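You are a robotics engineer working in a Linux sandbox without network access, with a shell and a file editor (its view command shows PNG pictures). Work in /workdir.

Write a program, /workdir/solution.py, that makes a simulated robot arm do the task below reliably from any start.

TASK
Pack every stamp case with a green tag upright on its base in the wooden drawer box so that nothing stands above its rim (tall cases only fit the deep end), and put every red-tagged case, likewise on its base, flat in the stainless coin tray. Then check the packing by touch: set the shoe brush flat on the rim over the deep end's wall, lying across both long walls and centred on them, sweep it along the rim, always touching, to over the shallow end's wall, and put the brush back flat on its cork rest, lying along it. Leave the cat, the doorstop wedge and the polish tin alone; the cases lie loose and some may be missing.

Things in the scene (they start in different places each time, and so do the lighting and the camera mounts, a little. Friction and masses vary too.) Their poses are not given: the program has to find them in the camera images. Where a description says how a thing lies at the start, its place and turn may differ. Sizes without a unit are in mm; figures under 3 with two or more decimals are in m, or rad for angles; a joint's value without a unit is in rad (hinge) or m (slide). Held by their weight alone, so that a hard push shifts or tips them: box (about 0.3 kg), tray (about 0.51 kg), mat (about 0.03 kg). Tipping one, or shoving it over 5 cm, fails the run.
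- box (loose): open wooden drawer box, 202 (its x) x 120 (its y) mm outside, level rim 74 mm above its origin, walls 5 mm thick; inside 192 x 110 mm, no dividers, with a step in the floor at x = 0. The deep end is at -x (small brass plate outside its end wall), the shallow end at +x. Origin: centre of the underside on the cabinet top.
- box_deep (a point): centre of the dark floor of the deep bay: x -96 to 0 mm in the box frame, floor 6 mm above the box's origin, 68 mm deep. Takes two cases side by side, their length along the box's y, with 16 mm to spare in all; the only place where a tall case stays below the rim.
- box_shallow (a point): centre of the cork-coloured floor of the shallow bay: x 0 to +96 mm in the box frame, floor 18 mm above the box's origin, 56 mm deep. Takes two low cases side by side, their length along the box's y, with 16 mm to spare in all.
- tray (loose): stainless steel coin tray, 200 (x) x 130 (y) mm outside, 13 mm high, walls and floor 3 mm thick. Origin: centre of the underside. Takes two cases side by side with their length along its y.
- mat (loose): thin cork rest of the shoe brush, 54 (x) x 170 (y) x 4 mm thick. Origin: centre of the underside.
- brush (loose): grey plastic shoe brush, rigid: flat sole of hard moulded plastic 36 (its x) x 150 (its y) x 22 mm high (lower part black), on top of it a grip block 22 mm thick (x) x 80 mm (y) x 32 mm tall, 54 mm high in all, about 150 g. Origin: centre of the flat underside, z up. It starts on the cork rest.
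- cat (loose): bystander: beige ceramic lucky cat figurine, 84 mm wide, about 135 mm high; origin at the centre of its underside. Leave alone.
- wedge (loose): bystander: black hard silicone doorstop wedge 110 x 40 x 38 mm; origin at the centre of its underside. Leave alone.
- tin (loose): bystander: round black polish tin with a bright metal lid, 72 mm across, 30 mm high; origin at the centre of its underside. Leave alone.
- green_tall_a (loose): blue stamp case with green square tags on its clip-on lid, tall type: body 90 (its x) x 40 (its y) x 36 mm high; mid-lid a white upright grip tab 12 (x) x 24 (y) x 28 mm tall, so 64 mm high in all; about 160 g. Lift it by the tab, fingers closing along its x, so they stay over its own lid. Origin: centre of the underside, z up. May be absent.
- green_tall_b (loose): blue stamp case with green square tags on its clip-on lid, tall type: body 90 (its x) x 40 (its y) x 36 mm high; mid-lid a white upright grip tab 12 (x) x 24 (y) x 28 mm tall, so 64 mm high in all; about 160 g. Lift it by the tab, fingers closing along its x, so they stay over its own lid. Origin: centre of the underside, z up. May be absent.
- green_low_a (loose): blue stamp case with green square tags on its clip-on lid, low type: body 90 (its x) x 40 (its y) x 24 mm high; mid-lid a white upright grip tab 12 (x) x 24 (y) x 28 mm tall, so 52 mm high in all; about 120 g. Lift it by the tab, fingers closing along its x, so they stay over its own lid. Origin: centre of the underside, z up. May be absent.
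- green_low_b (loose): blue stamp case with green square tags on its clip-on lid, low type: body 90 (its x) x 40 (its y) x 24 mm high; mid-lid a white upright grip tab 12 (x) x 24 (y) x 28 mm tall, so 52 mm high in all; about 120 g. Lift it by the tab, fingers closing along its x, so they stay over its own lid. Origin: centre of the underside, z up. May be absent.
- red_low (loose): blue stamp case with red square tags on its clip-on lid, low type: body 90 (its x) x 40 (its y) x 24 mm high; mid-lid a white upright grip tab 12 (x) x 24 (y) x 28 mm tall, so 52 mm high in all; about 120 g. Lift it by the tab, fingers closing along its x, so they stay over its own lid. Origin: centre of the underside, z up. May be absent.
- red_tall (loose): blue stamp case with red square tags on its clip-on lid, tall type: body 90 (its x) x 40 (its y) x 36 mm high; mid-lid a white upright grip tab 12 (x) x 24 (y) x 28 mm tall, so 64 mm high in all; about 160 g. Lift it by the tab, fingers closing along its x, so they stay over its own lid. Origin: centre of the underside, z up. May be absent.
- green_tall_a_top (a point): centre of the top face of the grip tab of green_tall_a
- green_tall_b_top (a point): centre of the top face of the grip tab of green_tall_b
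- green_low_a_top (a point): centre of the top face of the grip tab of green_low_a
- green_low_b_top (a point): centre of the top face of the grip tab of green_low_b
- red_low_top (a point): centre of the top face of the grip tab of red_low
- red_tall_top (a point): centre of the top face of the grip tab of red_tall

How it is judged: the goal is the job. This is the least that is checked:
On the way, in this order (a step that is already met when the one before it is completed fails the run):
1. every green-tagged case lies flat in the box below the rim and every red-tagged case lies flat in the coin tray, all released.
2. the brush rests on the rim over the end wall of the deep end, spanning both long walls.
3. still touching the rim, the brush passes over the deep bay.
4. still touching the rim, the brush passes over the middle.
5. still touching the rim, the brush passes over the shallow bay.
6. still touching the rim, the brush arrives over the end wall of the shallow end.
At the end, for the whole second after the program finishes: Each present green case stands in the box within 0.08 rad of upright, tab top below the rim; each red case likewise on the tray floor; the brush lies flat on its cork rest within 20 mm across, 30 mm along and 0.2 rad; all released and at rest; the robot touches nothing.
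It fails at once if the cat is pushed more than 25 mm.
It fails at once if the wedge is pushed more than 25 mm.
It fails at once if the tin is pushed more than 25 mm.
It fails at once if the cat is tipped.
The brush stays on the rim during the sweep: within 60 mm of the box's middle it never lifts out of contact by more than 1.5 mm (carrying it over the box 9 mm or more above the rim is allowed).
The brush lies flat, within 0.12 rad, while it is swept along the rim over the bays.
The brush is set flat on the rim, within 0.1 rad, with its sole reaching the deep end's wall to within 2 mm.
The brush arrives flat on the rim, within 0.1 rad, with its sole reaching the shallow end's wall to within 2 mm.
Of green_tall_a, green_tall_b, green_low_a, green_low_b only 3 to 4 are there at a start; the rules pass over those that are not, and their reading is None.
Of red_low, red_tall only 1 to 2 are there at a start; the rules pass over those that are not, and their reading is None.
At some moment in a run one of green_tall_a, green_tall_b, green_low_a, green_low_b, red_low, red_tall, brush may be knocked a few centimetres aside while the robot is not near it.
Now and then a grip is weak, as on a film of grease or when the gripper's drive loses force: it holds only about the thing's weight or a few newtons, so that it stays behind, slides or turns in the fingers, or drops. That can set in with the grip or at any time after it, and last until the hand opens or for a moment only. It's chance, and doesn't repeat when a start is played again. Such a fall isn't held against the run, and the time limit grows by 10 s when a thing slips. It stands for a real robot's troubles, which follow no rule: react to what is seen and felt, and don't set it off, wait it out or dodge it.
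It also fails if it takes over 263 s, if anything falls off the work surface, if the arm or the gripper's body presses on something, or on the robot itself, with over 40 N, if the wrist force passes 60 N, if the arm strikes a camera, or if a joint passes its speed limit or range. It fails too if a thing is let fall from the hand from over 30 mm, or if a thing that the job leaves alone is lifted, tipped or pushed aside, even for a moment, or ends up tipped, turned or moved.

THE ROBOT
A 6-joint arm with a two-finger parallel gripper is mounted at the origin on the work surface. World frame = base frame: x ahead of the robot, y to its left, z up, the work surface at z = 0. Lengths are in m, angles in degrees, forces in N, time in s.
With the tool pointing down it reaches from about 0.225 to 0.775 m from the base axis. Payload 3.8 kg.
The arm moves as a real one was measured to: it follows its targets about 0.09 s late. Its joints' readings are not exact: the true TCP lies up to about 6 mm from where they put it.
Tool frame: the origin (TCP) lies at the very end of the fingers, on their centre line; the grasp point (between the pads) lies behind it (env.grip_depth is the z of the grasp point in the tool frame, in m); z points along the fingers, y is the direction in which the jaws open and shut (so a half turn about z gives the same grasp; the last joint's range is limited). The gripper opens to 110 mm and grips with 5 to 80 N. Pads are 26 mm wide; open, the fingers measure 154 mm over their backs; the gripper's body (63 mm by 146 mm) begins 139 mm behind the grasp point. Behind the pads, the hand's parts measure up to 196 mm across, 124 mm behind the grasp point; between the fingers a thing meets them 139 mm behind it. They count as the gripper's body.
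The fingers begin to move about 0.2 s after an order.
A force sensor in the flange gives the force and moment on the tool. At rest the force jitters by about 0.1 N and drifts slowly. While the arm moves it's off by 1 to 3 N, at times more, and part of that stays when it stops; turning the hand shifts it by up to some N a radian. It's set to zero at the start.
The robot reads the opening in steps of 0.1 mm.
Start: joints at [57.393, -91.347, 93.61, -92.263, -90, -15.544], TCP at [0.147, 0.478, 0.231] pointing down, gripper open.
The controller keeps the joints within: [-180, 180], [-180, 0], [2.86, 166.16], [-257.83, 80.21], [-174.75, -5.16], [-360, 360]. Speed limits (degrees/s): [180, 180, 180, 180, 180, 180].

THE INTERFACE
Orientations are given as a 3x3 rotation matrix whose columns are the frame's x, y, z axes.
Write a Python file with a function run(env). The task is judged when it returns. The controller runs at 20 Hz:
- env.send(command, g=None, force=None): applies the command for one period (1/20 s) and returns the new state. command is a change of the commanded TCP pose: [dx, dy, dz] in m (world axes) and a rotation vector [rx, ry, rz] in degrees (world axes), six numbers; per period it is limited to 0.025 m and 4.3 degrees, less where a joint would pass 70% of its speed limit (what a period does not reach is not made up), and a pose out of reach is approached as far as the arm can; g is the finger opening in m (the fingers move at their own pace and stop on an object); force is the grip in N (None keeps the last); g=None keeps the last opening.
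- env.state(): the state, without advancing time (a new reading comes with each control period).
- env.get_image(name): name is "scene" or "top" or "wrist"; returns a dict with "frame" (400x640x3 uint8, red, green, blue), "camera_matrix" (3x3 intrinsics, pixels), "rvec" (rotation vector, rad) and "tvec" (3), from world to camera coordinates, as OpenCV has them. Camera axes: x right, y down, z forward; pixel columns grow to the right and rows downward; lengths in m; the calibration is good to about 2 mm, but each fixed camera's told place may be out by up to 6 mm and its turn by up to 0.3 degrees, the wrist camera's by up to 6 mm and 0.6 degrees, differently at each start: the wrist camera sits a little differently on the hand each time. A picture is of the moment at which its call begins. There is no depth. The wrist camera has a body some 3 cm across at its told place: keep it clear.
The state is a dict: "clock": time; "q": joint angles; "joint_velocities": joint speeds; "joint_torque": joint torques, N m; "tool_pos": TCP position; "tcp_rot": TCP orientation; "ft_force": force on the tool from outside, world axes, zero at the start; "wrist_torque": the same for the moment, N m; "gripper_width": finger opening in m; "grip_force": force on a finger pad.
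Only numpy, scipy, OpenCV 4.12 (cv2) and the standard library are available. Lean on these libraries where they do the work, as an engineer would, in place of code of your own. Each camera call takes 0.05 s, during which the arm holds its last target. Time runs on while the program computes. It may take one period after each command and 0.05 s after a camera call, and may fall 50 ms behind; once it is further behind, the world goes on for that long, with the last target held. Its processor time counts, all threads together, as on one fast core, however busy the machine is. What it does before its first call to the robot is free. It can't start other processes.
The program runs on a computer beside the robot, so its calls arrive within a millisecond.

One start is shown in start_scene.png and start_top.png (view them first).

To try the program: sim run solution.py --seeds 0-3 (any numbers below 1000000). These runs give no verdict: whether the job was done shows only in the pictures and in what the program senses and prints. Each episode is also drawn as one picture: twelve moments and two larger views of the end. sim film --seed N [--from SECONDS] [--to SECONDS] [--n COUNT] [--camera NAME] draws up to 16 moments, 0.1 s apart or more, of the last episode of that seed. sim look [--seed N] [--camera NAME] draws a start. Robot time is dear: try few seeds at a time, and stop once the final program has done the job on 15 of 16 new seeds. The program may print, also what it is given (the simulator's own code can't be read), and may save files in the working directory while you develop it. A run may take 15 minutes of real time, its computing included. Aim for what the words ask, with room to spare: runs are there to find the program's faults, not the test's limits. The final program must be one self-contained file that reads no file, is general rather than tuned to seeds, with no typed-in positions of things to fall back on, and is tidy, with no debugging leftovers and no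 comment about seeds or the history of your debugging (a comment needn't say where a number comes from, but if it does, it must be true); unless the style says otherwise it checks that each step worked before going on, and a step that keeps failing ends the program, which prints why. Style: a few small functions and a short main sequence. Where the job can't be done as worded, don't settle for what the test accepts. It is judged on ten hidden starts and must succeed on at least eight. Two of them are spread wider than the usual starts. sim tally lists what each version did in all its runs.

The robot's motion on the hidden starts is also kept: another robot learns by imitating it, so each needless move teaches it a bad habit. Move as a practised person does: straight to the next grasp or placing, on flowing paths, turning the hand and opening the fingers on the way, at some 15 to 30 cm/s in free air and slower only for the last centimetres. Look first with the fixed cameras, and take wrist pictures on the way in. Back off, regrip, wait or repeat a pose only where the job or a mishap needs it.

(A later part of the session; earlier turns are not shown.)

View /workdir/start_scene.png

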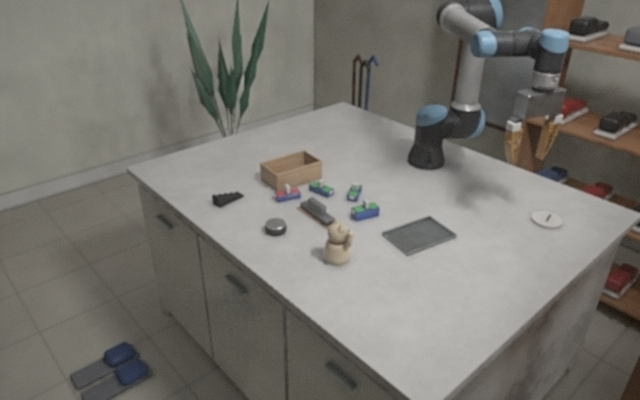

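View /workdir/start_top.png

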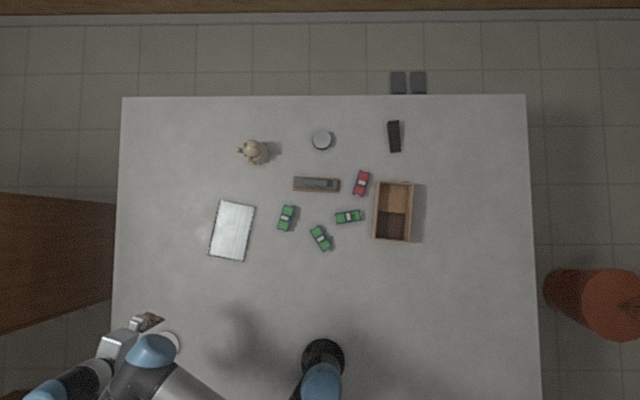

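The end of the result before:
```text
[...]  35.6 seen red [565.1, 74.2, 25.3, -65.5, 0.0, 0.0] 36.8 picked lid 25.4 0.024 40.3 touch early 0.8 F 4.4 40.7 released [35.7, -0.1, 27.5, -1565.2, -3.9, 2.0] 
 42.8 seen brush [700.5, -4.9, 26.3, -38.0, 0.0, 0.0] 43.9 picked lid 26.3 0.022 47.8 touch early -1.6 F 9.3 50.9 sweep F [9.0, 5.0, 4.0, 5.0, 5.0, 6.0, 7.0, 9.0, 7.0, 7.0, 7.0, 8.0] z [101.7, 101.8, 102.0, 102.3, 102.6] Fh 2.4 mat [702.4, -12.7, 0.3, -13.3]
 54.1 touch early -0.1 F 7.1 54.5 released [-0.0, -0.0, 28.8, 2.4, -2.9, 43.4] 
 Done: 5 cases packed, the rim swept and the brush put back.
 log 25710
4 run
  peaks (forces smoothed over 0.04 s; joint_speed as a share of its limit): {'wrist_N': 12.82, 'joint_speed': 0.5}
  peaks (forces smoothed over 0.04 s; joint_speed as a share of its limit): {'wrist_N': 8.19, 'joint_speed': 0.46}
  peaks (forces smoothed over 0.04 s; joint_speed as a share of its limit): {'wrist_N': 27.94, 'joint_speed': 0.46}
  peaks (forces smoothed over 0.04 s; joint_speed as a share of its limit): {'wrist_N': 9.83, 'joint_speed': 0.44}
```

```bash
cd /workdir; cat -n solution.py | sed -n 1,480p
```

```bash
cd /workdir; cat -n solution.py | sed -n '480,$p' | head -c 29000
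```

```text
     1	"""Pack the stamp cases, sweep the box's rim with the shoe brush and put the brush back.
     2	
     3	The top camera finds everything to about a centimetre. The wrist camera, aligned on the fingers
     4	in its own picture, then fits the known shapes on the way in. Setting down and sweeping go by touch.
     5	"""
     6	import contextlib
     7	import copy
     8	import itertools
     9	from dataclasses import dataclass
    10	
    11	import cv2
    12	import numpy as np
    13	from scipy.optimize import linear_sum_assignment
    14	from scipy.spatial.transform import Rotation
    15	
    16	cv2.setNumThreads(1)
    17	
    18	# A pose is [x, y, z, yaw, pitch, roll] in m and rad; zero pitch and roll mean upright.
    19	# Cases and the brush have their origin at the foot of their grip, the rest at their underside.
    20	X, Y, Z, YAW, PITCH, ROLL = range(6)
    21	LOW, TALL, TAB = 0.024, 0.036, 0.028  # heights of the case bodies and of the tab
    22	LID = (LOW + TALL) / 2
    23	TAG, TAG_X = (0.0284, 0.0305), 0.0263  # the tags' size and place on the lid, as measured in wrist pictures
    24	RIM, SOLE, MAT, CAT = 0.074, 0.022, 0.004, 0.135  # heights
    25	AREA = (0.56, 0.0), (0.35, 0.62)  # centre and half size of the searched part of the work surface
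    26	DEEP = (-0.0707, 0.006), (-0.0253, 0.006)  # slots: x in the container, height of the floor
    27	SHALLOW = (0.0700, 0.018), (0.0238, 0.018)
    28	TRAY = tuple((x, 0.003) for x in (-0.036, 0.036, -0.069, 0.069))
    29	END_WALL = 0.096  # x of the brush's middle at the two ends of the sweep
    30	
    31	TIP_GAP = 0.007  # between the fingertips and the foot of the grip
    32	HOVER = 0.08  # of the fingertips over a thing, for the look before the grasp
    33	CARRY = RIM + 0.03  # of the lowest point of hand and load, on the way
    34	FAST, APPROACH, ENTER, SWEEP, CREEP = 0.32, 0.15, 0.075, 0.10, 0.010  # peak speeds, m/s
    35	TURN = np.radians(70)  # peak turning speed per second
    36	GRIP = 16.0  # N; light enough for a load that hits something to slide in the fingers, sparing the wrist
    37	TOUCH, BUMP, SNAG = 3.5, 8.0, 9.0  # N
    38	LOOK_OPENING, FINGER_ROOM = 0.078, 0.026  # to see a thing between the fingers; beside its grip
    39	PERIOD = 0.05
    40	TRIES = 5
    41	
    42	
    43	class Mishap(Exception):
    44	    """A step did not work, and may be tried again."""
    45	
    46	
    47	class Failure(Exception):
    48	    """The job cannot go on."""
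    49	
    50	
    51	# ---------------------------------------------------------------- geometry
    52	
    53	def rotation(vector):
    54	    return cv2.Rodrigues(np.array(vector, float))[0]
    55	
    56	
    57	def axes(pose):
    58	    return rotation([0, 0, pose[YAW]]) @ rotation([0, pose[PITCH], 0]) @ rotation([pose[ROLL], 0, 0])
    59	
    60	
    61	def to_world(pose, points):
    62	    return np.asarray(points) @ axes(pose).T + pose[:3]
    63	
    64	
    65	def make_pose(position, rot):
    66	    return np.r_[position, Rotation.from_matrix(rot).as_euler("ZYX")]
    67	
    68	
    69	def compose(frame, local):
    70	    return make_pose(to_world(frame, local[:3]), axes(frame) @ axes(local))
    71	
    72	
    73	def relative(frame, pose):
    74	    """A pose as seen from a frame."""
    75	    return make_pose((pose[:3] - frame[:3]) @ axes(frame), axes(frame).T @ axes(pose))
    76	
    77	
    78	def upright(x=0.0, y=0.0, z=0.0, yaw=0.0):
    79	    return np.array([x, y, z, yaw, 0.0, 0.0])
    80	
    81	
    82	def distance(a, b):
    83	    return np.hypot(a[X] - b[X], a[Y] - b[Y])
    84	
    85	
    86	def tilt(pose):
    87	    return np.arccos(np.clip(axes(pose)[2, 2], -1, 1))
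    88	
    89	
    90	def block(length, width, bottom, top, x=0.0):
    91	    """The eight corners of a cuboid."""
    92	    return np.array(list(itertools.product((x - length / 2, x + length / 2), (-width / 2, width / 2), (bottom, top))))
    93	
    94	
    95	def fingers(opening):
    96	    """The two fingers as wedges in the hand's frame: origin at the TCP, z up, jaws along y."""
    97	    section = ((0, 0), (0.0003, 0), (0, 0.14), (0.052, 0.14))
    98	    return [np.array([(x, side * (opening / 2 + y), z) for x in (-0.013, 0.013) for y, z in section])
    99	            for side in (-1, 1)]
   100	
   101	
   102	# ---------------------------------------------------------------- colours, with the work surface at (1, 1, 1)
   103	
   104	@dataclass(frozen=True)
   105	class Colour:
   106	    """A colour told by a difference of channels, which shadows on the grey surface do not have."""
   107	    weights: tuple
   108	    start: float
   109	    full: float
   110	
   111	    def linear(self, rgb):
   112	        return rgb @ np.float32(self.weights)
   113	
   114	    def __call__(self, rgb):
   115	        share = self.linear(rgb) / (rgb @ np.float32([1, 1, 1]) + 0.15)
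   116	        return np.clip((share - self.start) / (self.full - self.start), 0, 1)
   117	
   118	
   119	GREEN = Colour((-0.6, 1, -0.4), 0.07, 0.17)
   120	RED = Colour((1, -1.9, 0.9), 0.11, 0.24)
   121	BROWN = Colour((0.8, 0.2, -1), 0.02, 0.11)
   122	BEIGE = Colour((0.8, 0.2, -1), 0.01, 0.06)
   123	BLUISH = Colour((-0.7, -0.3, 1), -0.003, 0.018)
   124	TAGS = {"green": GREEN, "red": RED}
   125	
   126	
   127	def bright(rgb):
   128	    return np.clip(np.minimum(rgb[..., 0], rgb[..., 1]), 0, 1)
   129	
   130	
   131	def grey(rgb):
   132	    """The brush's plastic: darker and a little bluer than the work surface."""
   133	    return 0.65 * (1 - BROWN(rgb)) * np.clip((1.2 - rgb[..., 1]) / 0.6, 0, 1) + 0.35 * BLUISH(rgb)
   134	
   135	
   136	def finger_colour(rgb):
   137	    return 1 - rgb[..., 2] + BROWN.linear(rgb)
   138	
   139	
   140	def parts(kind):
   141	    """A thing's convex parts, each with the colour inside its outline (None: it only hides others)."""
   142	    if kind in TAGS:
   143	        return [(block(*TAG, 0, 0, x), TAGS[kind]) for x in (-TAG_X, TAG_X)] + [(block(0.012, 0.024, 0, TAB), None)]
   144	    if kind == "brush":
   145	        return [(block(0.036, 0.15, -0.008, 0), grey), (block(0.022, 0.08, 0, 0.032), None)]
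   146	    if kind == "box":
   147	        step = np.array([(0, -0.035, 0.018), (0, 0.035, 0.018)])
   148	        return [(block(0.202, 0.12, 0, RIM), BROWN), (step, bright)]
   149	    return [(block(0.054, 0.17, 0, MAT), BROWN)]
   150	
   151	
   152	# ---------------------------------------------------------------- pictures
   153	
   154	class View:
   155	    """A picture with its camera's pose and the bodies known to block the sight."""
   156	
   157	    def __init__(self, image, table=np.s_[:280:6, ::6]):
   158	        self.frame, self.matrix = image["frame"], image["camera_matrix"]
   159	        self.rot, self.shift = rotation(image["rvec"]), np.array(image["tvec"], float)
   160	        self.blockers, self.hand = [], None
   161	        pixels = self.frame[table].reshape(-1, 3) + np.float32(0.5)
   162	        saturation = np.ptp(pixels, axis=1) / pixels.max(axis=1)
   163	        pixels = pixels[saturation <= max(0.12, np.percentile(saturation, 15))]
   164	        tints = np.sort(pixels / pixels[:, 1:2], axis=0)
   165	        tint = tints[len(tints) // 3:-len(tints) // 3].mean(axis=0)
   166	        self.surface = np.float32(tint * np.percentile(pixels[:, 1], 60))
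   167	
   168	    def project(self, points):
   169	        p = (points @ self.rot.T + self.shift) @ self.matrix.T
   170	        return p[..., :2] / p[..., 2:]
   171	
   172	    def colours(self, pixels):
   173	        return cv2.remap(self.frame, pixels.astype(np.float32), None, cv2.INTER_LINEAR,
   174	                         borderMode=cv2.BORDER_REPLICATE) / self.surface
   175	
   176	    def visible(self, points, bodies=()):
   177	        """Which points lie in the picture and well clear of the blockers and of the given bodies."""
   178	        mask = np.zeros(self.frame.shape[:2], np.uint8)
   179	        mask[4:-4, 4:-4] = 1
   180	        for body in [*self.blockers, *bodies]:
   181	            hull = cv2.convexHull(self.project(body).round().astype(np.int32))
   182	            cv2.fillConvexPoly(mask, hull, 0)
   183	            cv2.polylines(mask, [hull], True, 0, 5)
   184	        rows, columns = np.clip(self.project(points)[:, ::-1], 0, np.array(mask.shape) - 1).astype(int).T
   185	        return mask[rows, columns] > 0
   186	
   187	
   188	class Plan:
   189	    """A window of the work surface in plan view, for searching over places and turns."""
   190	
   191	    def __init__(self, view, centre, half, margin, step=0.004):
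   192	        self.view, self.step, self.pad = view, step, int(margin / step) + 1
   193	        self.origin = np.array(centre[:2]) - half
   194	        self.size = (2 * np.broadcast_to(half, 2) / step).astype(int) + 1
   195	
   196	    def place(self, cell):
   197	        return self.origin + (np.array(cell) - self.pad) * self.step
   198	
   199	    def rgb(self, z):
   200	        view, corner = self.view, [*self.place((0, 0)), z]
   201	        warp = view.matrix @ np.c_[view.rot[:, :2] * self.step, view.rot @ corner + view.shift]
   202	        return cv2.warpPerspective(view.frame, warp, tuple(self.size + 2 * self.pad), borderValue=view.surface.tolist(),
   203	                                   flags=cv2.INTER_LINEAR | cv2.WARP_INVERSE_MAP) / view.surface
   204	
   205	    def blur(self, layer, width):
   206	        return cv2.GaussianBlur(np.float32(layer), (0, 0), width / self.step)
   207	
   208	    def search(self, cues, turn_step=6):
   209	        """Candidates (score, pose), best first. A cue is a layer and the thing's points at which it should be 1."""
   210	        yaws, scores = np.radians(np.arange(-90, 90, turn_step)), []
   211	        for yaw in yaws:
   212	            turn, score = rotation([0, 0, yaw])[:2, :2].T / self.step, 1.0
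   213	            for layer, points in cues:
   214	                shifts = np.rint(points @ turn).astype(int) + self.pad
   215	                score = score * sum(layer[j:j + self.size[1], i:i + self.size[0]] for i, j in shifts) / len(shifts)
   216	            scores.append(score)
   217	        scores = np.array(scores)
   218	        best = scores.max(axis=0)
   219	        rows, columns = np.nonzero((best == cv2.dilate(best, np.ones((7, 7)))) & (best > 0.002))
   220	        found = [(best[j, i], upright(*(self.origin + self.step * np.array([i, j])), 0, yaws[scores[:, j, i].argmax()]))
   221	                 for j, i in zip(rows, columns)]
   222	        return sorted(found, key=lambda candidate: -candidate[0])
   223	
   224	
   225	def grid(xs, ys):
   226	    return np.array(list(itertools.product(xs, ys)), float)
   227	
   228	
   229	def find_cases(view, kind, centre, half, z):
   230	    """Poses of the cases of one colour with their lids near height z: two tags with a white tab between."""
   231	    plan = Plan(view, centre, half, 0.04)
   232	    tag = plan.blur(TAGS[kind](plan.rgb(z)), 0.005)
   233	    tab = plan.blur(0.3 + 0.7 * bright(plan.rgb(z + 0.025)), 0.003)
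   234	    found, taken = [], []
   235	    for score, pose in plan.search([(tag, grid([-TAG_X], [0])), (tag, grid([TAG_X], [0])),
   236	                                    (1 - tag, grid([0], [0])), (tab, grid([0], [-0.005, 0.005]))], 7.5):
   237	        tags = to_world(pose, [(-TAG_X, 0, 0), (TAG_X, 0, 0)])
   238	        if score > 0.1 and all(distance(a, b) > 0.022 for a in tags for b in taken):
   239	            found.append(pose + upright(z=z))
   240	            taken.extend(tags)
   241	    return found
   242	
   243	
   244	def find_brush(view, centre, half, z, tinted=0.8, least=0.01):
   245	    """The likeliest poses of the brush: a grey bar with edges all round. In most light its tint tells it from shadows."""
   246	    plan = Plan(view, centre, half, 0.085, 0.003)
   247	    rgb = plan.rgb(z)
   248	    dark, tint = plan.blur(grey(rgb), 0.001), plan.blur(BLUISH(rgb), 0.002)
   249	    edge = np.clip(0.2 + cv2.morphologyEx(grey(rgb), cv2.MORPH_GRADIENT, np.ones((3, 3))) / 0.25, 0, 1)
   250	    around = np.r_[grid([-0.024, 0.024], [-0.06, 0, 0.06]), grid([0], [-0.08, 0.08])]
   251	    cues = [(1 - tinted * tint, around), (1 - 0.7 * dark, around), (edge, grid([-0.008, 0.008], [-0.075, 0.075]))]
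   252	    cues += [(dark, grid([-0.013, 0.013], [y])) for y in (-0.069, -0.025, 0.025, 0.069)]
   253	    for side in (-1, 1):
   254	        cues += [(1 - tinted * (1 - tint), grid([-0.007, 0.007], [0.03 * side, 0.066 * side])),
   255	                 (edge, grid([0.018 * side], [-0.065, -0.03, 0, 0.03, 0.065]))]
   256	    return [pose + upright(z=z) for score, pose in plan.search(cues, 5)[:2] if score > least]
   257	
   258	
   259	def find_mat(view, centre, half):
   260	    """The cork rest, by the border that shows even with the brush on it."""
   261	    plan = Plan(view, centre, half, 0.11, 0.005)
   262	    rgb = plan.rgb(MAT)
   263	    cork = plan.blur(BEIGE(rgb) * (1 - RED(rgb)) * (1 - GREEN(rgb)), 0.003)
   264	    dark = plan.blur(np.clip((0.95 - rgb[..., 1]) / 0.35, 0, 1), 0.002)
   265	    cues = [(cork, np.r_[grid([-0.022, 0.022], [-0.07, -0.025, 0.025, 0.07]), grid([0], [-0.08, 0.08])])]
   266	    cues += [(dark, grid([-0.017, 0.017], ys)) for ys in ([-0.075, -0.05], [0], [0.05, 0.075])]
   267	    cues += [(np.clip(1 - cork - 0.5 * dark, 0, 1), grid([x], [-0.06, 0, 0.06])) for x in (-0.04, 0.04)]
   268	    cues += [(1 - 0.5 * dark, grid([0], [-0.097, 0.097]))]
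   269	    return [pose for score, pose in plan.search(cues)[:1] if score > 0.03]
   270	
   271	
   272	def find_tray(view):
   273	    """The tray: a rectangle of colourless edges around a plain floor."""
   274	    plan = Plan(view, *AREA, 0.125, 0.005)
   275	    rgb, square = plan.rgb(0.01), np.ones((3, 3))
   276	    edge = np.clip(cv2.morphologyEx(np.log(rgb[..., 1] + 0.05), cv2.MORPH_GRADIENT, square) / 0.2, 0, 1)
   277	    edge = plan.blur(edge * (1 - cv2.dilate(BROWN(rgb), square)), 0.004)
   278	    cues = [(edge, grid([-0.07, -0.025, 0.025, 0.07], [y])) for y in (-0.063, 0.063)]
   279	    cues += [(edge, grid([x], [-0.04, 0, 0.04])) for x in (-0.098, 0.098)]
   280	    cues += [(1 - 0.7 * edge, grid([-0.06, 0, 0.06], [-0.03, 0.03]))]
   281	    return [pose for score, pose in plan.search(cues, 4)[:1] if score > 0.1]
   282	
   283	
   284	def find_box(view):
   285	    """The brown patch of the box's size, with the dark floor at its -x."""
   286	    plan = Plan(view, *AREA, 0.0)
   287	    brown = BROWN(plan.rgb(0.06))
   288	    for threshold in (0.35, 0.2, 0.55, 0.1, 0.75):
   289	        patches = cv2.morphologyEx(np.uint8(plan.blur(brown, 0.003) > threshold), cv2.MORPH_OPEN, np.ones((11, 11)))
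   290	        for contour in cv2.findContours(patches, cv2.RETR_EXTERNAL, cv2.CHAIN_APPROX_SIMPLE)[0]:
   291	            centre, size, angle = cv2.minAreaRect(contour)
   292	            if 0.11 < min(size) * plan.step < 0.17 and 0.185 < max(size) * plan.step < 0.235:
   293	                pose = upright(*plan.place(centre), 0, np.radians(angle + 90 * (size[1] > size[0])))
   294	                floors = to_world(pose, [block(0.04, 0.04, 0.012, 0.012, x) for x in (-0.05, 0.05)])
   295	                back, front = view.colours(view.project(floors)).mean(axis=(1, 2))
   296	                pose[YAW] += np.pi * (back > front)
   297	                return [fit_thing(view, "box", pose, [0.01, 0.01, 0, 0.1, 0, 0], (6, 4, 3))[0]]
   298	    return []
   299	
   300	
   301	def find_cat(view, box):
   302	    """The largest beige patch outside the box."""
   303	    plan = Plan(view, *AREA, 0.0)
   304	    rgb = plan.rgb(0.07)
   305	    beige = np.float32(BEIGE(rgb) * (1 - RED(rgb)) * (1 - GREEN(rgb)) * bright(1.5 * rgb))
   306	    outline = (to_world(box, block(0.225, 0.17, 0, 0))[:, :2] - plan.place((0, 0))) / plan.step
   307	    cv2.fillConvexPoly(beige, cv2.convexHull(np.int32(outline)), 0)
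   308	    return upright(*plan.place(cv2.minMaxLoc(plan.blur(beige, 0.022))[3]))
   309	
   310	
   311	# ---------------------------------------------------------------- fitting shapes to edges
   312	
   313	def outline_samples(view, shape):
   314	    """Points along each part's outline, as weights on the corners, with outward normals and part numbers."""
   315	    pixels = view.project(np.vstack([corners for corners, _ in shape]))
   316	    weights, normals, owners, first = [], [], [], 0
   317	    for number, (corners, colour) in enumerate(shape):
   318	        hull = first + cv2.convexHull(np.float32(pixels[first:first + len(corners)]), returnPoints=False).ravel()
   319	        sides = zip(hull, np.roll(hull, -1)) if len(corners) > 2 else [(first, first + 1)]
   320	        for a, b in sides if colour else ():
   321	            along = pixels[b] - pixels[a]
   322	            length = np.hypot(*along) + 1e-9
   323	            for share in np.arange(4, length - 3, max(3.5, length / 24)) / length:
   324	                weights.append(np.bincount([a, b], [1 - share, share], len(pixels)))
   325	                normals.append((along[1] / length, -along[0] / length))
   326	                owners.append(number)
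   327	        first += len(corners)
   328	    return np.reshape(weights, (-1, len(pixels))), np.reshape(normals, (-1, 2)), np.array(owners)
   329	
   330	
   331	def edge_offsets(view, pixels, normals, colour, reach):
   332	    """How far outward of each pixel the colour ends (NaN where it does not, within reach)."""
   333	    steps = np.arange(-reach - 1, reach + 1.1, 0.5)
   334	    line, sideways = pixels[:, None] + steps[:, None] * normals[:, None], normals[:, None, ::-1] * [1.3, -1.3]
   335	    rgb = (view.colours(line - sideways) + view.colours(line) + view.colours(line + sideways)) / 3
   336	    steps = steps[2:-2]
   337	    level = colour.linear(rgb) / (1.5 * colour.full) if reach <= 3 and isinstance(colour, Colour) else colour(rgb)
   338	    drop = level[:, :-4] - level[:, 4:]
   339	    peak = (drop * (1 - 0.4 * (steps / max(reach, 8)) ** 2)).argmax(axis=1)
   340	    height = drop[np.arange(len(peak)), peak]
   341	    weight = np.maximum(drop - 0.6 * height[:, None], 0) * (np.abs(steps - steps[peak, None]) < 2.1)
   342	    valid = (height > 0.1) & (peak > 0) & (peak < len(steps) - 1)
   343	    return np.where(valid, weight @ steps / (weight.sum(axis=1) + 1e-9), np.nan)
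   344	
   345	
   346	def fit(view, shape_of, prior, spread, reaches=(16, 8, 4, 3)):
   347	    """Fit the parameters of shape_of to the picture's edges, searching ever closer to the outline.
   348	
   349	    Returns the parameters and the share of the visible outline that matches."""
   350	    def corners(x):
   351	        return np.vstack([corners for corners, _ in shape_of(prior + spread * x)])
   352	
   353	    count, x = len(prior), np.zeros(len(prior))
   354	    for reach in reaches:
   355	        shape, points = shape_of(prior + spread * x), corners(x)
   356	        weights, normals, owners = outline_samples(view, shape)
   357	        pixels = view.project(weights @ points)
   358	        seen = view.visible(weights @ points, [corners for corners, colour in shape if colour is None])
   359	        if seen.sum() < 15:
   360	            return prior, 0.0
   361	        offsets = np.full(len(pixels), np.nan)
   362	        # Blur makes each colour's patches look a little larger or smaller: one more unknown per colour.
   363	        colours = list(dict.fromkeys(colour for _, colour in shape if colour))
   364	        group = np.array([[colour is c for c in colours] for _, colour in shape])[owners] & seen[:, None]
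   365	        for colour, members in zip(colours, group.T):
   366	            if members.any():
   367	                offsets[members] = edge_offsets(view, pixels[members], normals[members], colour, reach)
   368	        slopes = [np.sum((view.project(weights @ corners(x + step)) - pixels) * normals, axis=1) / 0.01
   369	                  for step in 0.01 * np.eye(count)]
   370	        used = np.isfinite(offsets)
   371	        design = np.c_[np.transpose(slopes), 0.3 * group][used]
   372	        solution = np.r_[x, np.zeros(len(colours))]
   373	        wanted = offsets[used] + design @ solution
   374	        for scale in np.geomspace(reach, max(0.6, reach / 6), 6):
   375	            trust = 1 / (1 + ((design @ solution - wanted) / scale) ** 2) ** 2 / max(0.8, reach / 5) ** 2
   376	            information = design.T * trust @ design + np.eye(len(solution))
   377	            solution = np.linalg.solve(information, design.T @ (trust * wanted))
   378	        x = solution[:count]
   379	    return prior + spread * x, np.sum(np.abs(design @ solution - wanted) < 1.2) / seen.sum()
   380	
   381	
   382	def fit_thing(view, kind, pose, spread, reaches=(16, 8, 4, 3)):
   383	    """The pose that fits the picture, starting within about spread of a guess, and the matching share."""
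   384	    shape = parts(kind)
   385	
   386	    def shape_of(p):
   387	        rot = axes(p).T
   388	        return [(corners @ rot + p[:3], colour) for corners, colour in shape]
   389	
   390	    return fit(view, shape_of, pose, np.array(spread), reaches)
   391	
   392	
   393	def fit_loose(view, kind, guess, z_spread, may_lean=False):
   394	    """Fit a thing that a search has found. It is taken to lean only if that fits clearly better."""
   395	    pose, match = fit_thing(view, kind, guess, [0.005, 0.005, z_spread, 0.1, 0, 0], (10, 6, 4, 3))
   396	    if may_lean and match < 0.9:
   397	        leaning, better = fit_thing(view, kind, guess, [0.005, 0.005, z_spread, 0.1, 0.2, 0.2], (10, 6, 4, 3))
   398	        if better > match + 0.1 and tilt(leaning) > 0.1:
   399	            return leaning, better
   400	    return pose, match
   401	
   402	
   403	def align_camera(view, hand, opening):
   404	    """The wrist camera's mounting error (shift, rotation vector), from where the fingers appear."""
   405	    told = [to_world(hand, finger) @ view.rot.T + view.shift for finger in fingers(opening)]
   406	    view.rot, view.shift = np.eye(3), np.zeros(3)
   407	    error, match = fit(view, lambda e: [(finger @ rotation(e[3:]).T + e[:3], finger_colour) for finger in told],
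   408	                          np.zeros(6), np.repeat([0.004, 0.006], 3), (24, 10, 4, 3))
   409	    return error, match
   410	
   411	
   412	# ---------------------------------------------------------------- the arm
   413	
   414	class Arm:
   415	    """Moves the hand by smooth strokes that may overlap, so that one move flows into the next."""
   416	    FLIP = np.diag([1.0, -1.0, -1.0])  # between the tool frame and the hand frame
   417	
   418	    def __init__(self, env):
   419	        self.env, self.state = env, env.state()
   420	        self.target, self.goal = self.pose(), self.pose()
   421	        self.strokes = []  # (change of pose, periods done, periods in all)
   422	        self.opening, self.held_width = self.width(), None
   423	        self.forces, self.trail = [0.0], [self.pose()]
   424	
   425	    def pose(self):
   426	        return make_pose(self.state["tool_pos"], self.state["tcp_rot"] @ self.FLIP)
   427	
   428	    def width(self):
   429	        return self.state["gripper_width"]
   430	
   431	    def zero(self):
   432	        """The recent upward force on the hand, from which the next touch is measured."""
   433	        return np.median(self.forces[-8:])
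   434	
   435	    def remaining(self):
   436	        return sum((change * (1 + np.cos(np.pi * done / total)) / 2 for change, done, total in self.strokes), np.zeros(6))
   437	
   438	    def step(self):
   439	        self.strokes = [(change, done + 1, total) for change, done, total in self.strokes if done + 1 < total]
   440	        change = self.goal - self.remaining() - self.target
   441	        target = self.target + change / max(1, np.linalg.norm(change[:3]) / 0.02, np.linalg.norm(change[3:]) / 0.07)
   442	        turn = Rotation.from_matrix(axes(target) @ axes(self.target).T).as_rotvec(degrees=True)
   443	        self.state = self.env.send([*(target - self.target)[:3], *turn], self.opening, GRIP)
   444	        self.target = target
   445	        self.forces.append(self.state["ft_force"][Z])
   446	        self.trail.append(self.pose())
   447	        if self.held_width and self.width() < self.held_width - 0.005:
   448	            self.held_width = None
   449	            raise Mishap("it slipped out of the fingers")
   450	
   451	    def wait(self, periods):
   452	        for _ in range(periods):
   453	            self.step()
   454	
   455	    def turn_to(self, goal):
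   456	        return (goal[YAW] - self.goal[YAW] + np.pi) % (2 * np.pi) - np.pi
   457	
   458	    def holding(self, pose, grip):
   459	        """The hand's pose that has a thing, so gripped, at a pose or half turned from it, whichever is nearer."""
   460	        def effort(goal):
   461	            last_joint = np.radians(self.state["q"][5]) - self.turn_to(goal)
   462	            return abs(self.turn_to(goal)) + np.pi * (abs(last_joint) > np.radians(270) and abs(self.turn_to(goal)) > 0.5)
   463	
   464	        hand = relative(grip, upright())
   465	        return min((compose(compose(pose, upright(yaw=yaw)), hand) for yaw in (0, np.pi)), key=effort)
   466	
   467	    def aim(self, goal, speed=FAST, z=None):
   468	        """Add a stroke that ends at the goal, or at height z over it."""
   469	        change = goal - self.goal
   470	        change[YAW] = self.turn_to(goal)
   471	        if z is not None:
   472	            change[Z] = z - self.goal[Z]
   473	        length = np.linalg.norm(change[:3])
   474	        seconds = max(np.pi / 2 * max(length / speed, np.linalg.norm(change[3:]) / TURN), 1.7 * length ** 0.5, 0.25)
   475	        self.strokes.append((change, 0, np.ceil(seconds / PERIOD)))
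   476	        self.goal = self.goal + change
   477	
   478	    def follow(self, within=0.0, stop_force=np.inf):
   479	        """Go on until the goal is within the given distance; False if an upward force stops the hand first."""
   480	        while np.linalg.norm(self.remaining() * [1, 1, 1, 0.1, 0.1, 0.1]) > within:
```

```text
   480	        while np.linalg.norm(self.remaining() * [1, 1, 1, 0.1, 0.1, 0.1]) > within:
   481	            self.step()
   482	            if self.forces[-1] > stop_force:
   483	                self.halt()
   484	                return False
   485	        return True
   486	
   487	    def halt(self):
   488	        """Stop, and take back what the target is ahead of the hand in height."""
   489	        self.strokes, self.goal = [], self.target.copy()
   490	        self.goal[Z] = max(self.target[Z], self.state["tool_pos"][Z])
   491	
   492	    def touch_down(self, goal, speed):
   493	        """Lower the hand until it feels contact, creeping from just over the goal; returns the zero of force."""
   494	        zero = self.zero()
   495	        self.aim(goal, z=self.goal[Z])
   496	        self.aim(goal + upright(z=0.0035), speed)
   497	        if self.follow(0.001, zero + BUMP):
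   498	            while self.goal[Z] > goal[Z] - 0.015 and self.forces[-1] < zero + TOUCH:
   499	                self.goal[Z] -= CREEP * PERIOD
   500	                self.step()
   501	            self.halt()
   502	        return zero
   503	
   504	
   505	# ---------------------------------------------------------------- what the robot knows
   506	
   507	@dataclass(eq=False)
   508	class Thing:
   509	    """A case or the brush."""
   510	    kind: str
   511	    pose: np.ndarray
   512	    height: float = 0.0  # of the foot of its grip over its underside; 0 until measured
   513	    grip: np.ndarray = None  # its pose in the hand's frame, while held
   514	    home: np.ndarray = None  # where it was first picked up
   515	    packed: bool = False
   516	    astray: bool = False  # it may lie at any height or tilt
   517	    mishaps: int = 0
   518	    stuck: int = 0  # mishaps since it was gripped
   519	
   520	    def __str__(self):
   521	        return self.kind if self.kind == "brush" else f"{self.kind} case"
   522	
   523	    @property
   524	    def thickness(self):
   525	        return 0.022 if self.kind == "brush" else 0.012
   526	
   527	    def body(self, pose):
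   528	        length, width = (0.036, 0.15) if self.kind == "brush" else (0.094, 0.04)
   529	        return to_world(pose, block(length, width, -(self.height or TALL), 0))
   530	
   531	
   532	def pair(things, poses):
   533	    """Match things to the poses seen, so that as few as possible have moved."""
   534	    gaps = np.reshape([distance(thing.pose, pose) for thing in things for pose in poses], (len(things), len(poses)))
   535	    return [(things[i], poses[j]) for i, j in zip(*linear_sum_assignment(np.sqrt(gaps)))]
   536	
   537	
   538	class Cell:
   539	    """The arm, its cameras and the things as last seen."""
   540	
   541	    def __init__(self, env):
   542	        self.env, self.arm = env, Arm(env)
   543	        self.offsets = []  # a case's place for the wrist camera less its place for the top camera
   544	        self.swept = False
   545	        self.levels = [0.0]  # heights at which the work surface has appeared
   546	        self.mount, match = align_camera(View(env.get_image("wrist")), self.arm.pose(), self.arm.width())
   547	        if match < 0.4:
   548	            raise Failure("the wrist camera does not show the fingers where they should be")
   549	        view = self.top()
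   550	        self.box, self.box_measured = self.first(find_box(view), "box"), False
   551	        self.tray = self.first(find_tray(view), "tray")
   552	        self.mat = self.first(find_mat(view, *AREA), "cork rest")
   553	        self.cat = find_cat(view, self.box)
   554	        self.brush = Thing("brush", self.mat + upright(z=MAT + SOLE), SOLE)
   555	        self.cases = [Thing(kind, pose) for kind, most in (("green", 4), ("red", 2))
   556	                      for pose in find_cases(view, kind, *AREA, LID)[:most]]
   557	        kinds = [case.kind for case in self.cases]
   558	        if kinds.count("green") < 3 or "red" not in kinds:
   559	            raise Failure(f"too few cases were found: {kinds}")
   560	
   561	    @staticmethod
   562	    def first(found, name):
   563	        if not found:
   564	            raise Failure(f"the {name} was not found")
   565	        return found[0]
   566	
   567	    def offset(self):
   568	        return np.median(self.offsets, axis=0) if self.offsets else upright()
   569	
   570	    def standing(self, pose):
   571	        """The same place and turn, upright on the work surface."""
   572	        return upright(pose[X], pose[Y], np.median(self.levels), pose[YAW])
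   573	
   574	    def top(self):
   575	        view = View(self.env.get_image("top"), np.s_[100:300:5, 130:510:5])
   576	        view.shift -= view.rot @ self.offset()[:3]
   577	        return view
   578	
   579	    def wrist(self):
   580	        """A corrected wrist view that knows the hand's pose at that moment."""
   581	        self.arm.state = self.env.state()
   582	        view, turn = View(self.env.get_image("wrist")), rotation(self.mount[3:])
   583	        view.rot, view.shift, view.hand = turn @ view.rot, turn @ view.shift + self.mount[:3], self.arm.pose()
   584	        view.blockers = [to_world(view.hand, finger) for finger in fingers(self.arm.width())]
   585	        return view
   586	
   587	    def register(self, case, seen):
   588	        """Bring what only the top camera has seen in line with the wrist camera's sight of a case."""
   589	        before, error = self.offset(), upright(*(seen - case.pose)[:2])
   590	        if np.linalg.norm(error) < 0.022:
   591	            self.offsets.append(before + error)
   592	            poses = [self.tray, self.mat, self.cat, self.brush.pose] + [c.pose for c in self.cases if not c.height]
   593	            for pose in poses + ([] if self.box_measured else [self.box]):
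   594	                pose += self.offset() - before
   595	
   596	    def genuine(self, poses):
   597	        """Leave out what seems to lie crosswise in the box: that is one tag each of two half hidden neighbours."""
   598	        local = [relative(self.box, pose) for pose in poses]
   599	        return [pose for pose, p in zip(poses, local) if abs(p[X]) > 0.1 or abs(p[Y]) > 0.06 or abs(np.cos(p[YAW])) < 0.6]
   600	
   601	    def survey(self, skip=None):
   602	        """Notice from above what has been moved, except for what the hand may partly hide."""
   603	        view, sightings = self.top(), []
   604	        for kind in TAGS:
   605	            known = [case for case in self.cases if case.kind == kind]
   606	            sightings += pair(known, self.genuine(find_cases(view, kind, *AREA, LID)))
   607	        if not self.brush.packed and self.brush.grip is None and skip is not self.brush:
   608	            seen = find_brush(view, self.brush.pose, 0.12, MAT + SOLE, least=0.16)
   609	            sightings += [(self.brush, pose) for pose in seen[:1]]
   610	        camera = -view.shift @ view.rot
   611	        for thing, pose in sightings:
   612	            pose[:3] += (pose[:3] - camera) * (thing.pose[Z] - pose[Z]) / (pose[Z] - camera[Z])
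   613	            hidden = thing is skip or thing.packed and distance(pose, self.arm.goal) < 0.17
   614	            if distance(thing.pose, pose) > 0.02 and not hidden:
   615	                self.note_move(thing, pose, rough=True)
   616	
   617	    def note_move(self, thing, pose, rough=False):
   618	        print(f"The {thing} has moved by {distance(thing.pose, pose) * 1000:.0f} mm.")
   619	        thing.pose = pose
   620	        if thing.packed and not self.in_place(thing, rough):
   621	            thing.packed, thing.astray = False, True
   622	
   623	    def locate_case(self, case, view, half):
   624	        """The pose of the nearest such case in a wrist view, or None."""
   625	        others = [other.pose for other in self.cases if other is not case and other.kind == case.kind]
   626	        for z in (case.pose[Z], 0.06, 0.1) if case.astray else (case.pose[Z],):
   627	            for guess in sorted(find_cases(view, case.kind, case.pose, half, z), key=lambda p: distance(p, case.pose)):
   628	                pose, match = fit_loose(view, case.kind, guess, 0.02 if case.astray else 0.007, case.astray)
   629	                if match > 0.65 and all(np.linalg.norm((pose - other)[:3]) > 0.025 for other in others):
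   630	                    return pose
   631	        return None
   632	
   633	    def locate_brush(self, brush, view, half):
   634	        """The brush's pose in a wrist view, or None: at the height of its rest or, gone astray, up on something."""
   635	        low = self.standing(self.mat)[Z] + MAT + SOLE
   636	        best, best_match = None, 0.48
   637	        for z, tinted in itertools.product((low, RIM + SOLE, 0.06) if brush.astray else (low,), (0.8, 0)):
   638	            for guess in find_brush(view, brush.pose, half, z, tinted):
   639	                pose, match = fit_loose(view, "brush", guess, 0 if z == low else 0.015, z != low)
   640	                if match - 0.2 * (z != low) > best_match:
   641	                    best, best_match = pose, match - 0.2 * (z != low)
   642	                if best_match > 0.85:
   643	                    return best
   644	        return best
   645	
   646	    def check_grip(self, thing, view):
   647	        """Measure how the thing sits in the fingers. A slide counts only beyond the picture's noise."""
   648	        expected = compose(view.hand, thing.grip)
   649	        pose, match = fit_thing(view, thing.kind, expected, [0.003, 0.003, 0.008, 0.02, 0, 0], (12, 6, 4, 3))
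   650	        if match < 0.45:
   651	            raise Mishap("it does not sit in the fingers as it should")
   652	        if abs(pose[Z] - expected[Z]) < 0.005:
   653	            pose[Z] = expected[Z]
   654	        thing.grip = relative(view.hand, pose)
   655	        view.blockers.append(thing.body(pose))
   656	
   657	    def measure_box(self, view):
   658	        """Fit the box anew, moving the cases in it along; False if the view does not show it."""
   659	        inside = [case for case in self.cases if case.packed and case.kind == "green"]
   660	        view = copy.copy(view)
   661	        view.blockers = view.blockers + [case.body(case.pose) for case in inside]
   662	        close, wide = (0.002, (6, 4, 3)), (0.01, (24, 10, 4, 3))
   663	        for spread, reaches in (close, wide) if self.box_measured else (wide,):
   664	            pose, match = fit_thing(view, "box", self.box, [spread, spread, 0.003, 8 * spread, 0, 0], reaches)
   665	            if match > (0.8 if spread == close[0] else 0.55):
   666	                for case in inside:
   667	                    case.pose = compose(self.standing(pose), relative(self.frame("box"), case.pose))
   668	                self.box, self.box_measured = pose, True
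   669	                return True
   670	        return False
   671	
   672	    def check_packed(self, view):
   673	        """Compare the cases that a wrist view shows in the box with where they were put."""
   674	        packed = [case for case in self.cases if case.packed and case.kind == "green"]
   675	        guesses = self.genuine(find_cases(view, "green", self.box, 0.085, 0.04)) if packed else []
   676	        fits = [fit_loose(view, "green", guess, 0.007) for guess in guesses
   677	                if view.visible(to_world(guess, block(2 * TAG_X, 0.01, 0, 0))).all()]
   678	        seen = [pose for pose, match in fits if match > 0.65 and abs(relative(self.box, pose)[Y]) < 0.05]
   679	        for case, pose in pair(packed, seen):
   680	            if distance(pose, case.pose) > 0.004:
   681	                self.note_move(case, pose)
   682	
   683	    def measure_mat(self, view):
   684	        view.blockers.append(self.brush.body(self.brush.pose))
   685	        for guess in [self.mat] + find_mat(view, self.mat, 0.08):
   686	            pose, match = fit_thing(view, "mat", guess, [0.006, 0.006, 0.002, 0.08, 0, 0])
   687	            if match > 0.65:
   688	                self.mat = pose
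   689	                return
   690	
   691	    def container(self, thing):
   692	        """The name of what the thing belongs in or on, and the slots there that suit it."""
   693	        if thing.kind == "green":
   694	            return "box", DEEP if thing.height == TALL else SHALLOW
   695	        return ("tray", TRAY) if thing.kind == "red" else ("mat", ((0.0, MAT),))
   696	
   697	    def frame(self, name):
   698	        return self.standing(getattr(self, name))
   699	
   700	    def footprint(self, thing, name):
   701	        """The least and greatest (x, y) of the thing in a container's frame."""
   702	        corners = thing.body(relative(self.frame(name), thing.pose))[:, :2]
   703	        return corners.min(axis=0), corners.max(axis=0)
   704	
   705	    def free_slot(self, thing):
   706	        """The thing's pose in the frame of its container. Cases that take up its room must be packed again."""
   707	        name, slots = self.container(thing)
   708	        others = {case: self.footprint(case, name) for case in self.cases if case is not thing}
   709	        for x, floor in slots:
   710	            in_the_way = [case for case, (low, high) in others.items()
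   711	                          if np.all(low < (x + 0.0215, 0.048)) and np.all(high > (x - 0.0215, -0.048))]
   712	            if not in_the_way:
   713	                return upright(x, 0, floor + thing.height, 0 if thing is self.brush else np.pi / 2)
   714	        for case in in_the_way:
   715	            case.packed, case.astray = False, True
   716	        thing.stuck += 1
   717	        raise Mishap("there is no free place for it")
   718	
   719	    def in_place(self, thing, rough=False):
   720	        """Whether the thing stands flat where it belongs, and leaves room for the cases still to come.
   721	
   722	        A rough pose is one from the top camera: less exact, and without height."""
   723	        name, slots = self.container(thing)
   724	        pose, (low, high) = relative(self.frame(name), thing.pose), self.footprint(thing, name)
   725	        awaited = name == "box" and any(case is not thing and case.kind == "green" and not case.packed for case in self.cases)
   726	        if awaited and not any(x - 0.0235 < low[X] and high[X] < x + 0.0235 for x, _ in slots):
   727	            return False
   728	        if name == "box" and pose[X] < 0:
   729	            slots = DEEP
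   730	        left, right, side = {"mat": (-0.027, 0.027, 0.088), "tray": (-0.095, 0.095, 0.062),
   731	                             "box": (-0.097, 0.001, 0.058) if slots is DEEP else (-0.008, 0.097, 0.058)}[name]
   732	        slack = 0.005 if rough else 0.002
   733	        inside = np.all(low + slack > (left, -side)) and np.all(high - slack < (right, side))
   734	        return inside and (rough or tilt(pose) < 0.15 and abs(pose[Z] - slots[0][1] - thing.height) < 0.006)
   735	
   736	
   737	# ---------------------------------------------------------------- steps
   738	
   739	def travel(cell, goal, load=None, within=0.0, opening=None):
   740	    """Rise and cross to over the goal, high enough to clear the box and, if it is on the way, the cat."""
   741	    arm = cell.arm
   742	    start, turn = arm.goal.copy(), arm.turn_to(goal)
   743	    body = load.body(load.grip) if load else block(0.03, 0.14, 0, 0)
   744	    below, size = -body[:, Z].min(), np.abs(body[:, :2]).max(axis=0)
   745	    path = [upright(*(start + share * (goal - start))[:3], start[YAW] + share * turn) for share in np.linspace(0, 1, 15)]
   746	    gaps = [np.linalg.norm(np.maximum(np.abs(relative(pose, cell.cat)[:2]) - size, 0)) for pose in path]
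   747	    past_cat = min(gaps) < min(0.075, gaps[0] - 0.003, gaps[-1] - 0.003)
   748	    level = max(goal[Z], below + (CAT + 0.03 if past_cat else CARRY))
   749	    if start[Z] < level - 0.005:
   750	        arm.aim(start, z=level)
   751	        arm.follow(0.028)
   752	    arm.opening = opening or arm.opening
   753	    arm.aim(goal, z=level)
   754	    if past_cat:
   755	        arm.follow(0.02)
   756	        arm.aim(goal, z=max(goal[Z], below + CARRY))
   757	    arm.follow(within)
   758	
   759	
   760	def approach(cell, thing, may_stay):
   761	    """Go over the thing and find it with the wrist camera on arriving; returns that view."""
   762	    arm, high, misses = cell.arm, thing.astray, 0
   763	    for _ in range(2 * TRIES):
   764	        over = upright(*thing.pose[:3], thing.pose[YAW] + np.pi / 2 * (misses == 2))
   765	        goal = arm.holding(over, upright(z=-HOVER * (1 + high), yaw=np.pi / 2))
   766	        travel(cell, goal, within=0.005 if misses else 0.02, opening=0.11 if high else LOOK_OPENING)
   767	        view = cell.wrist()
   768	        pose = (cell.locate_brush if thing is cell.brush else cell.locate_case)(thing, view, 0.13 if high else 0.09)
   769	        if pose is None:
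   770	            thing.astray, high, misses = True, True, misses + 1
   771	            if misses > 2:
   772	                break
   773	            continue
   774	        if not thing.height and not thing.astray:
   775	            cell.register(thing, pose)
   776	        thing.pose = pose
   777	        if not high and distance(pose, goal) < 0.025 or may_stay and thing.height and cell.in_place(thing):
   778	            return view
   779	        high, misses = False, 0
   780	    if thing is cell.brush:
   781	        thing.pose = cell.frame("mat") + upright(z=MAT + SOLE)
   782	    step_aside(cell)
   783	    raise Mishap("the wrist camera does not find it")
   784	
   785	
   786	def step_aside(cell):
   787	    """Clear the top camera's sight and look at the whole table."""
   788	    goal = cell.arm.goal.copy()
   789	    goal[:3] = *(0.27 * goal[:2] / np.hypot(*goal[:2])), 0.2
   790	    travel(cell, goal)
   791	    cell.survey()
   792	
   793	
   794	def pick(cell, thing):
   795	    """Grip the thing that the hand has just arrived over."""
   796	    arm, zero = cell.arm, cell.arm.zero()
   797	    grasp = arm.holding(thing.pose, upright(z=-TIP_GAP, yaw=np.pi / 2))
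   798	    arm.opening = thing.thickness + FINGER_ROOM
   799	    arm.aim(compose(grasp, upright(z=(arm.goal[Z] - grasp[Z]) / np.cos(tilt(grasp)))))
   800	    arm.aim(grasp, APPROACH)
   801	    if not arm.follow(0.001, zero + BUMP) and arm.goal[Z] > grasp[Z] + 0.008:
   802	        raise Mishap("the fingers met something on the way down")
   803	    arm.opening = 0.0
   804	    arm.step()
   805	    if not thing.height:
   806	        measure_height(cell, thing)
   807	    cell.survey(skip=thing)
   808	    for _ in range(30):
   809	        before = arm.width()
   810	        arm.step()
   811	        if arm.width() < thing.thickness + 0.004 and before - arm.width() < 0.0004:
   812	            break
   813	    if abs(arm.width() - thing.thickness) > 0.005:
   814	        raise Mishap(f"the fingers closed to {arm.width() * 1000:.0f} mm")
   815	    seen = relative(arm.pose(), thing.pose)
   816	    thing.grip = upright(seen[X], 0, seen[Z], np.copysign(np.pi / 2, seen[YAW]))
   817	    thing.home = cell.standing(thing.pose) if thing.home is None else thing.home
   818	    thing.packed, thing.astray, thing.stuck, arm.held_width = False, False, 0, arm.width()
   819	
   820	
   821	def measure_height(cell, case):
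   822	    """Tell tall from low by the lid's height, seen once more from close up before the fingers move."""
   823	    pose, match = fit_thing(cell.wrist(), case.kind, case.pose, [0.003, 0.003, 0.004, 0.03, 0, 0], (6, 4, 3))
   824	    if match > 0.65:
   825	        case.pose = (case.pose + pose) / 2
   826	    case.height = TALL if case.pose[Z] - cell.standing(pose)[Z] > LID else LOW
   827	    cell.levels.append(case.pose[Z] - case.height)
   828	
   829	
   830	def set_down(cell, thing, name, spot):
   831	    """Carry the thing to spot(thing) on the box, tray or mat and lower it until it touches; returns the zero of force."""
   832	    arm, box = cell.arm, name == "box"
   833	
   834	    def goal():
   835	        return arm.holding(compose(cell.frame(name), spot(thing)), thing.grip)
   836	
   837	    travel(cell, goal(), thing, within=0.07)
   838	    if box:
   839	        view = cell.wrist()
   840	        view.blockers.append(thing.body(compose(view.hand, thing.grip)))
   841	        if cell.measure_box(view):
   842	            cell.check_packed(view)
   843	        arm.aim(goal(), z=arm.goal[Z])
   844	    arm.follow(0.003 if box else 0.015)
   845	    view = cell.wrist()
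   846	    cell.check_grip(thing, view)
   847	    if box:
   848	        if not cell.measure_box(view):
   849	            raise Mishap("the wrist camera does not find the box")
   850	        cell.check_packed(view)
   851	    zero = arm.touch_down(goal(), ENTER if box else APPROACH)
   852	    if abs(arm.goal[Z] - goal()[Z]) > 0.007:
   853	        cell.check_grip(thing, cell.wrist())
   854	        early = arm.goal[Z] - goal()[Z]
   855	        if abs(early) > 0.007:
   856	            raise Mishap(f"it touched down {early * 1000:+.0f} mm from the expected height")
   857	    return zero
   858	
   859	
   860	def release(cell, thing):
   861	    """Open the fingers, surveying the table meanwhile, and see how the thing stands."""
   862	    arm = cell.arm
   863	    thing.pose, thing.grip = compose(arm.pose(), thing.grip), None
   864	    arm.held_width, arm.opening = None, thing.thickness + FINGER_ROOM
   865	    arm.step()
   866	    cell.survey(skip=thing)
   867	    for _ in range(30):
   868	        if arm.width() > arm.opening - 0.006:
   869	            break
   870	        arm.step()
   871	    pose, match = fit_thing(cell.wrist(), thing.kind, thing.pose, [0.003, 0.003, 0.003, 0.04, 0.03, 0.05], (10, 6, 4, 3))
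   872	    if match < 0.35:
   873	        raise Mishap("it moved on being let go")
   874	    thing.pose = pose
   875	
   876	
   877	def take(cell, thing, may_stay=False):
   878	    """Have the thing in the hand; False if it turns out to lie where it belongs and may stay there."""
   879	    if thing.grip is None:
   880	        view = approach(cell, thing, may_stay)
   881	        if may_stay and thing.height and cell.in_place(thing):
   882	            return False
   883	        pick(cell, thing)
   884	        if thing is cell.brush and distance(thing.pose, cell.mat) < 0.12:
   885	            cell.measure_mat(view)
   886	    return True
   887	
   888	
   889	def put_away(cell, thing):
   890	    """Put a case in its slot, or the brush on its rest."""
   891	    if take(cell, thing, may_stay=True):
   892	        set_down(cell, thing, cell.container(thing)[0], cell.free_slot)
   893	        release(cell, thing)
   894	        cell.swept &= thing is cell.brush
   895	    if not cell.in_place(thing):
   896	        raise Mishap("it does not stand flat in its place")
   897	    thing.packed, thing.astray = True, False
   898	
   899	
   900	def sweep_rim(cell, brush):
   901	    """Slide the brush from the deep end to the shallow end, pressing lightly and feeling for anything proud."""
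   902	    def deep_end(_):
   903	        if not all(case.packed for case in cell.cases):
   904	            raise Mishap("a case has to be packed again first")
   905	        return upright(-END_WALL, 0, RIM + SOLE)
   906	
   907	    arm = cell.arm
   908	    take(cell, brush)
   909	    zero = set_down(cell, brush, "box", deep_end)
   910	    start, drag = arm.goal.copy(), arm.state["ft_force"][:2]
   911	    arm.aim(arm.holding(compose(cell.box, upright(END_WALL)), brush.grip), SWEEP, z=start[Z])
   912	    arm.goal[Z] -= 0.0003
   913	    while arm.strokes:
   914	        press = arm.forces[-1] - zero
   915	        arm.goal[Z] += np.clip(2e-5 * (press - np.clip(press, 4.0, 6.5)), -0.0002, 0.0005)
   916	        arm.step()
   917	        if arm.goal[Z] > start[Z] + 0.005 or np.linalg.norm(arm.state["ft_force"][:2] - drag) > SNAG:
   918	            arm.halt()
   919	            arm.aim(start, SWEEP)
   920	            arm.follow()
   921	            for case in cell.cases:
   922	                if case.kind == "green":
   923	                    case.packed, case.astray = False, True
   924	            raise Mishap("it met something standing above the rim")
   925	    cell.swept = True
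   926	
   927	
   928	def park(cell, thing):
   929	    """Put the thing back where it came from, to grip it afresh."""
   930	    home = cell.frame("mat") + upright(z=MAT) if thing is cell.brush else thing.home
   931	    goal = cell.arm.holding(home + upright(z=thing.height), thing.grip)
   932	    if np.linalg.norm((goal - cell.arm.goal)[:3]) > 0.005:
   933	        travel(cell, goal, thing, within=0.005)
   934	        cell.arm.touch_down(goal, ENTER)
   935	    release(cell, thing)
   936	
   937	
   938	def recover(cell, thing, mishap):
   939	    """Stop, and note where the thing may be now if it is not in the hand."""
   940	    arm = cell.arm
   941	    print(f"At {arm.state['clock']:.1f} s, {thing}: {mishap}.")
   942	    thing.mishaps, thing.stuck = thing.mishaps + 1, thing.stuck + 1
   943	    if thing.mishaps > TRIES:
   944	        raise Failure(f"the {thing} went wrong {thing.mishaps} times")
   945	    arm.halt()
   946	    last_held = arm.trail[-6:][0]  # the fingers take about this long to close on nothing
   947	    with contextlib.suppress(Mishap):
   948	        arm.wait(3)
   949	    if not arm.held_width:
   950	        if thing.grip is not None:
   951	            thing.pose = cell.standing(compose(last_held, thing.grip)) + upright(z=thing.height)
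   952	        thing.grip, thing.astray, arm.opening = None, True, thing.thickness + FINGER_ROOM
   953	        arm.wait(5)
   954	
   955	
   956	def next_step(cell):
   957	    """What to do now, and with which thing; None when the job is done."""
   958	    brush, loose = cell.brush, [case for case in cell.cases if not case.packed]
   959	    for thing in loose + [brush]:
   960	        if thing.grip is not None and thing.stuck > 1:
   961	            return park, thing
   962	    if loose and brush.grip is None:
   963	        return put_away, min(loose, key=lambda c: (c.grip is None, not c.astray, c.kind, distance(c.pose, cell.arm.goal)))
   964	    if not loose and not cell.swept:
   965	        return sweep_rim, brush
   966	    return None if brush.packed else (put_away, brush)
   967	
   968	
   969	def run(env):
   970	    try:
   971	        cell = Cell(env)
   972	        while todo := next_step(cell):
   973	            step, thing = todo
   974	            try:
   975	                step(cell, thing)
   976	            except Mishap as mishap:
   977	                recover(cell, thing, mishap)
   978	        cell.arm.aim(cell.arm.goal + upright(z=0.07))
   979	        cell.arm.follow()
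   980	        print(f"Done: {len(cell.cases)} cases packed, the rim swept and the brush put back.")
   981	    except Failure as failure:
   982	        print(f"Stopped: {failure}.")
```

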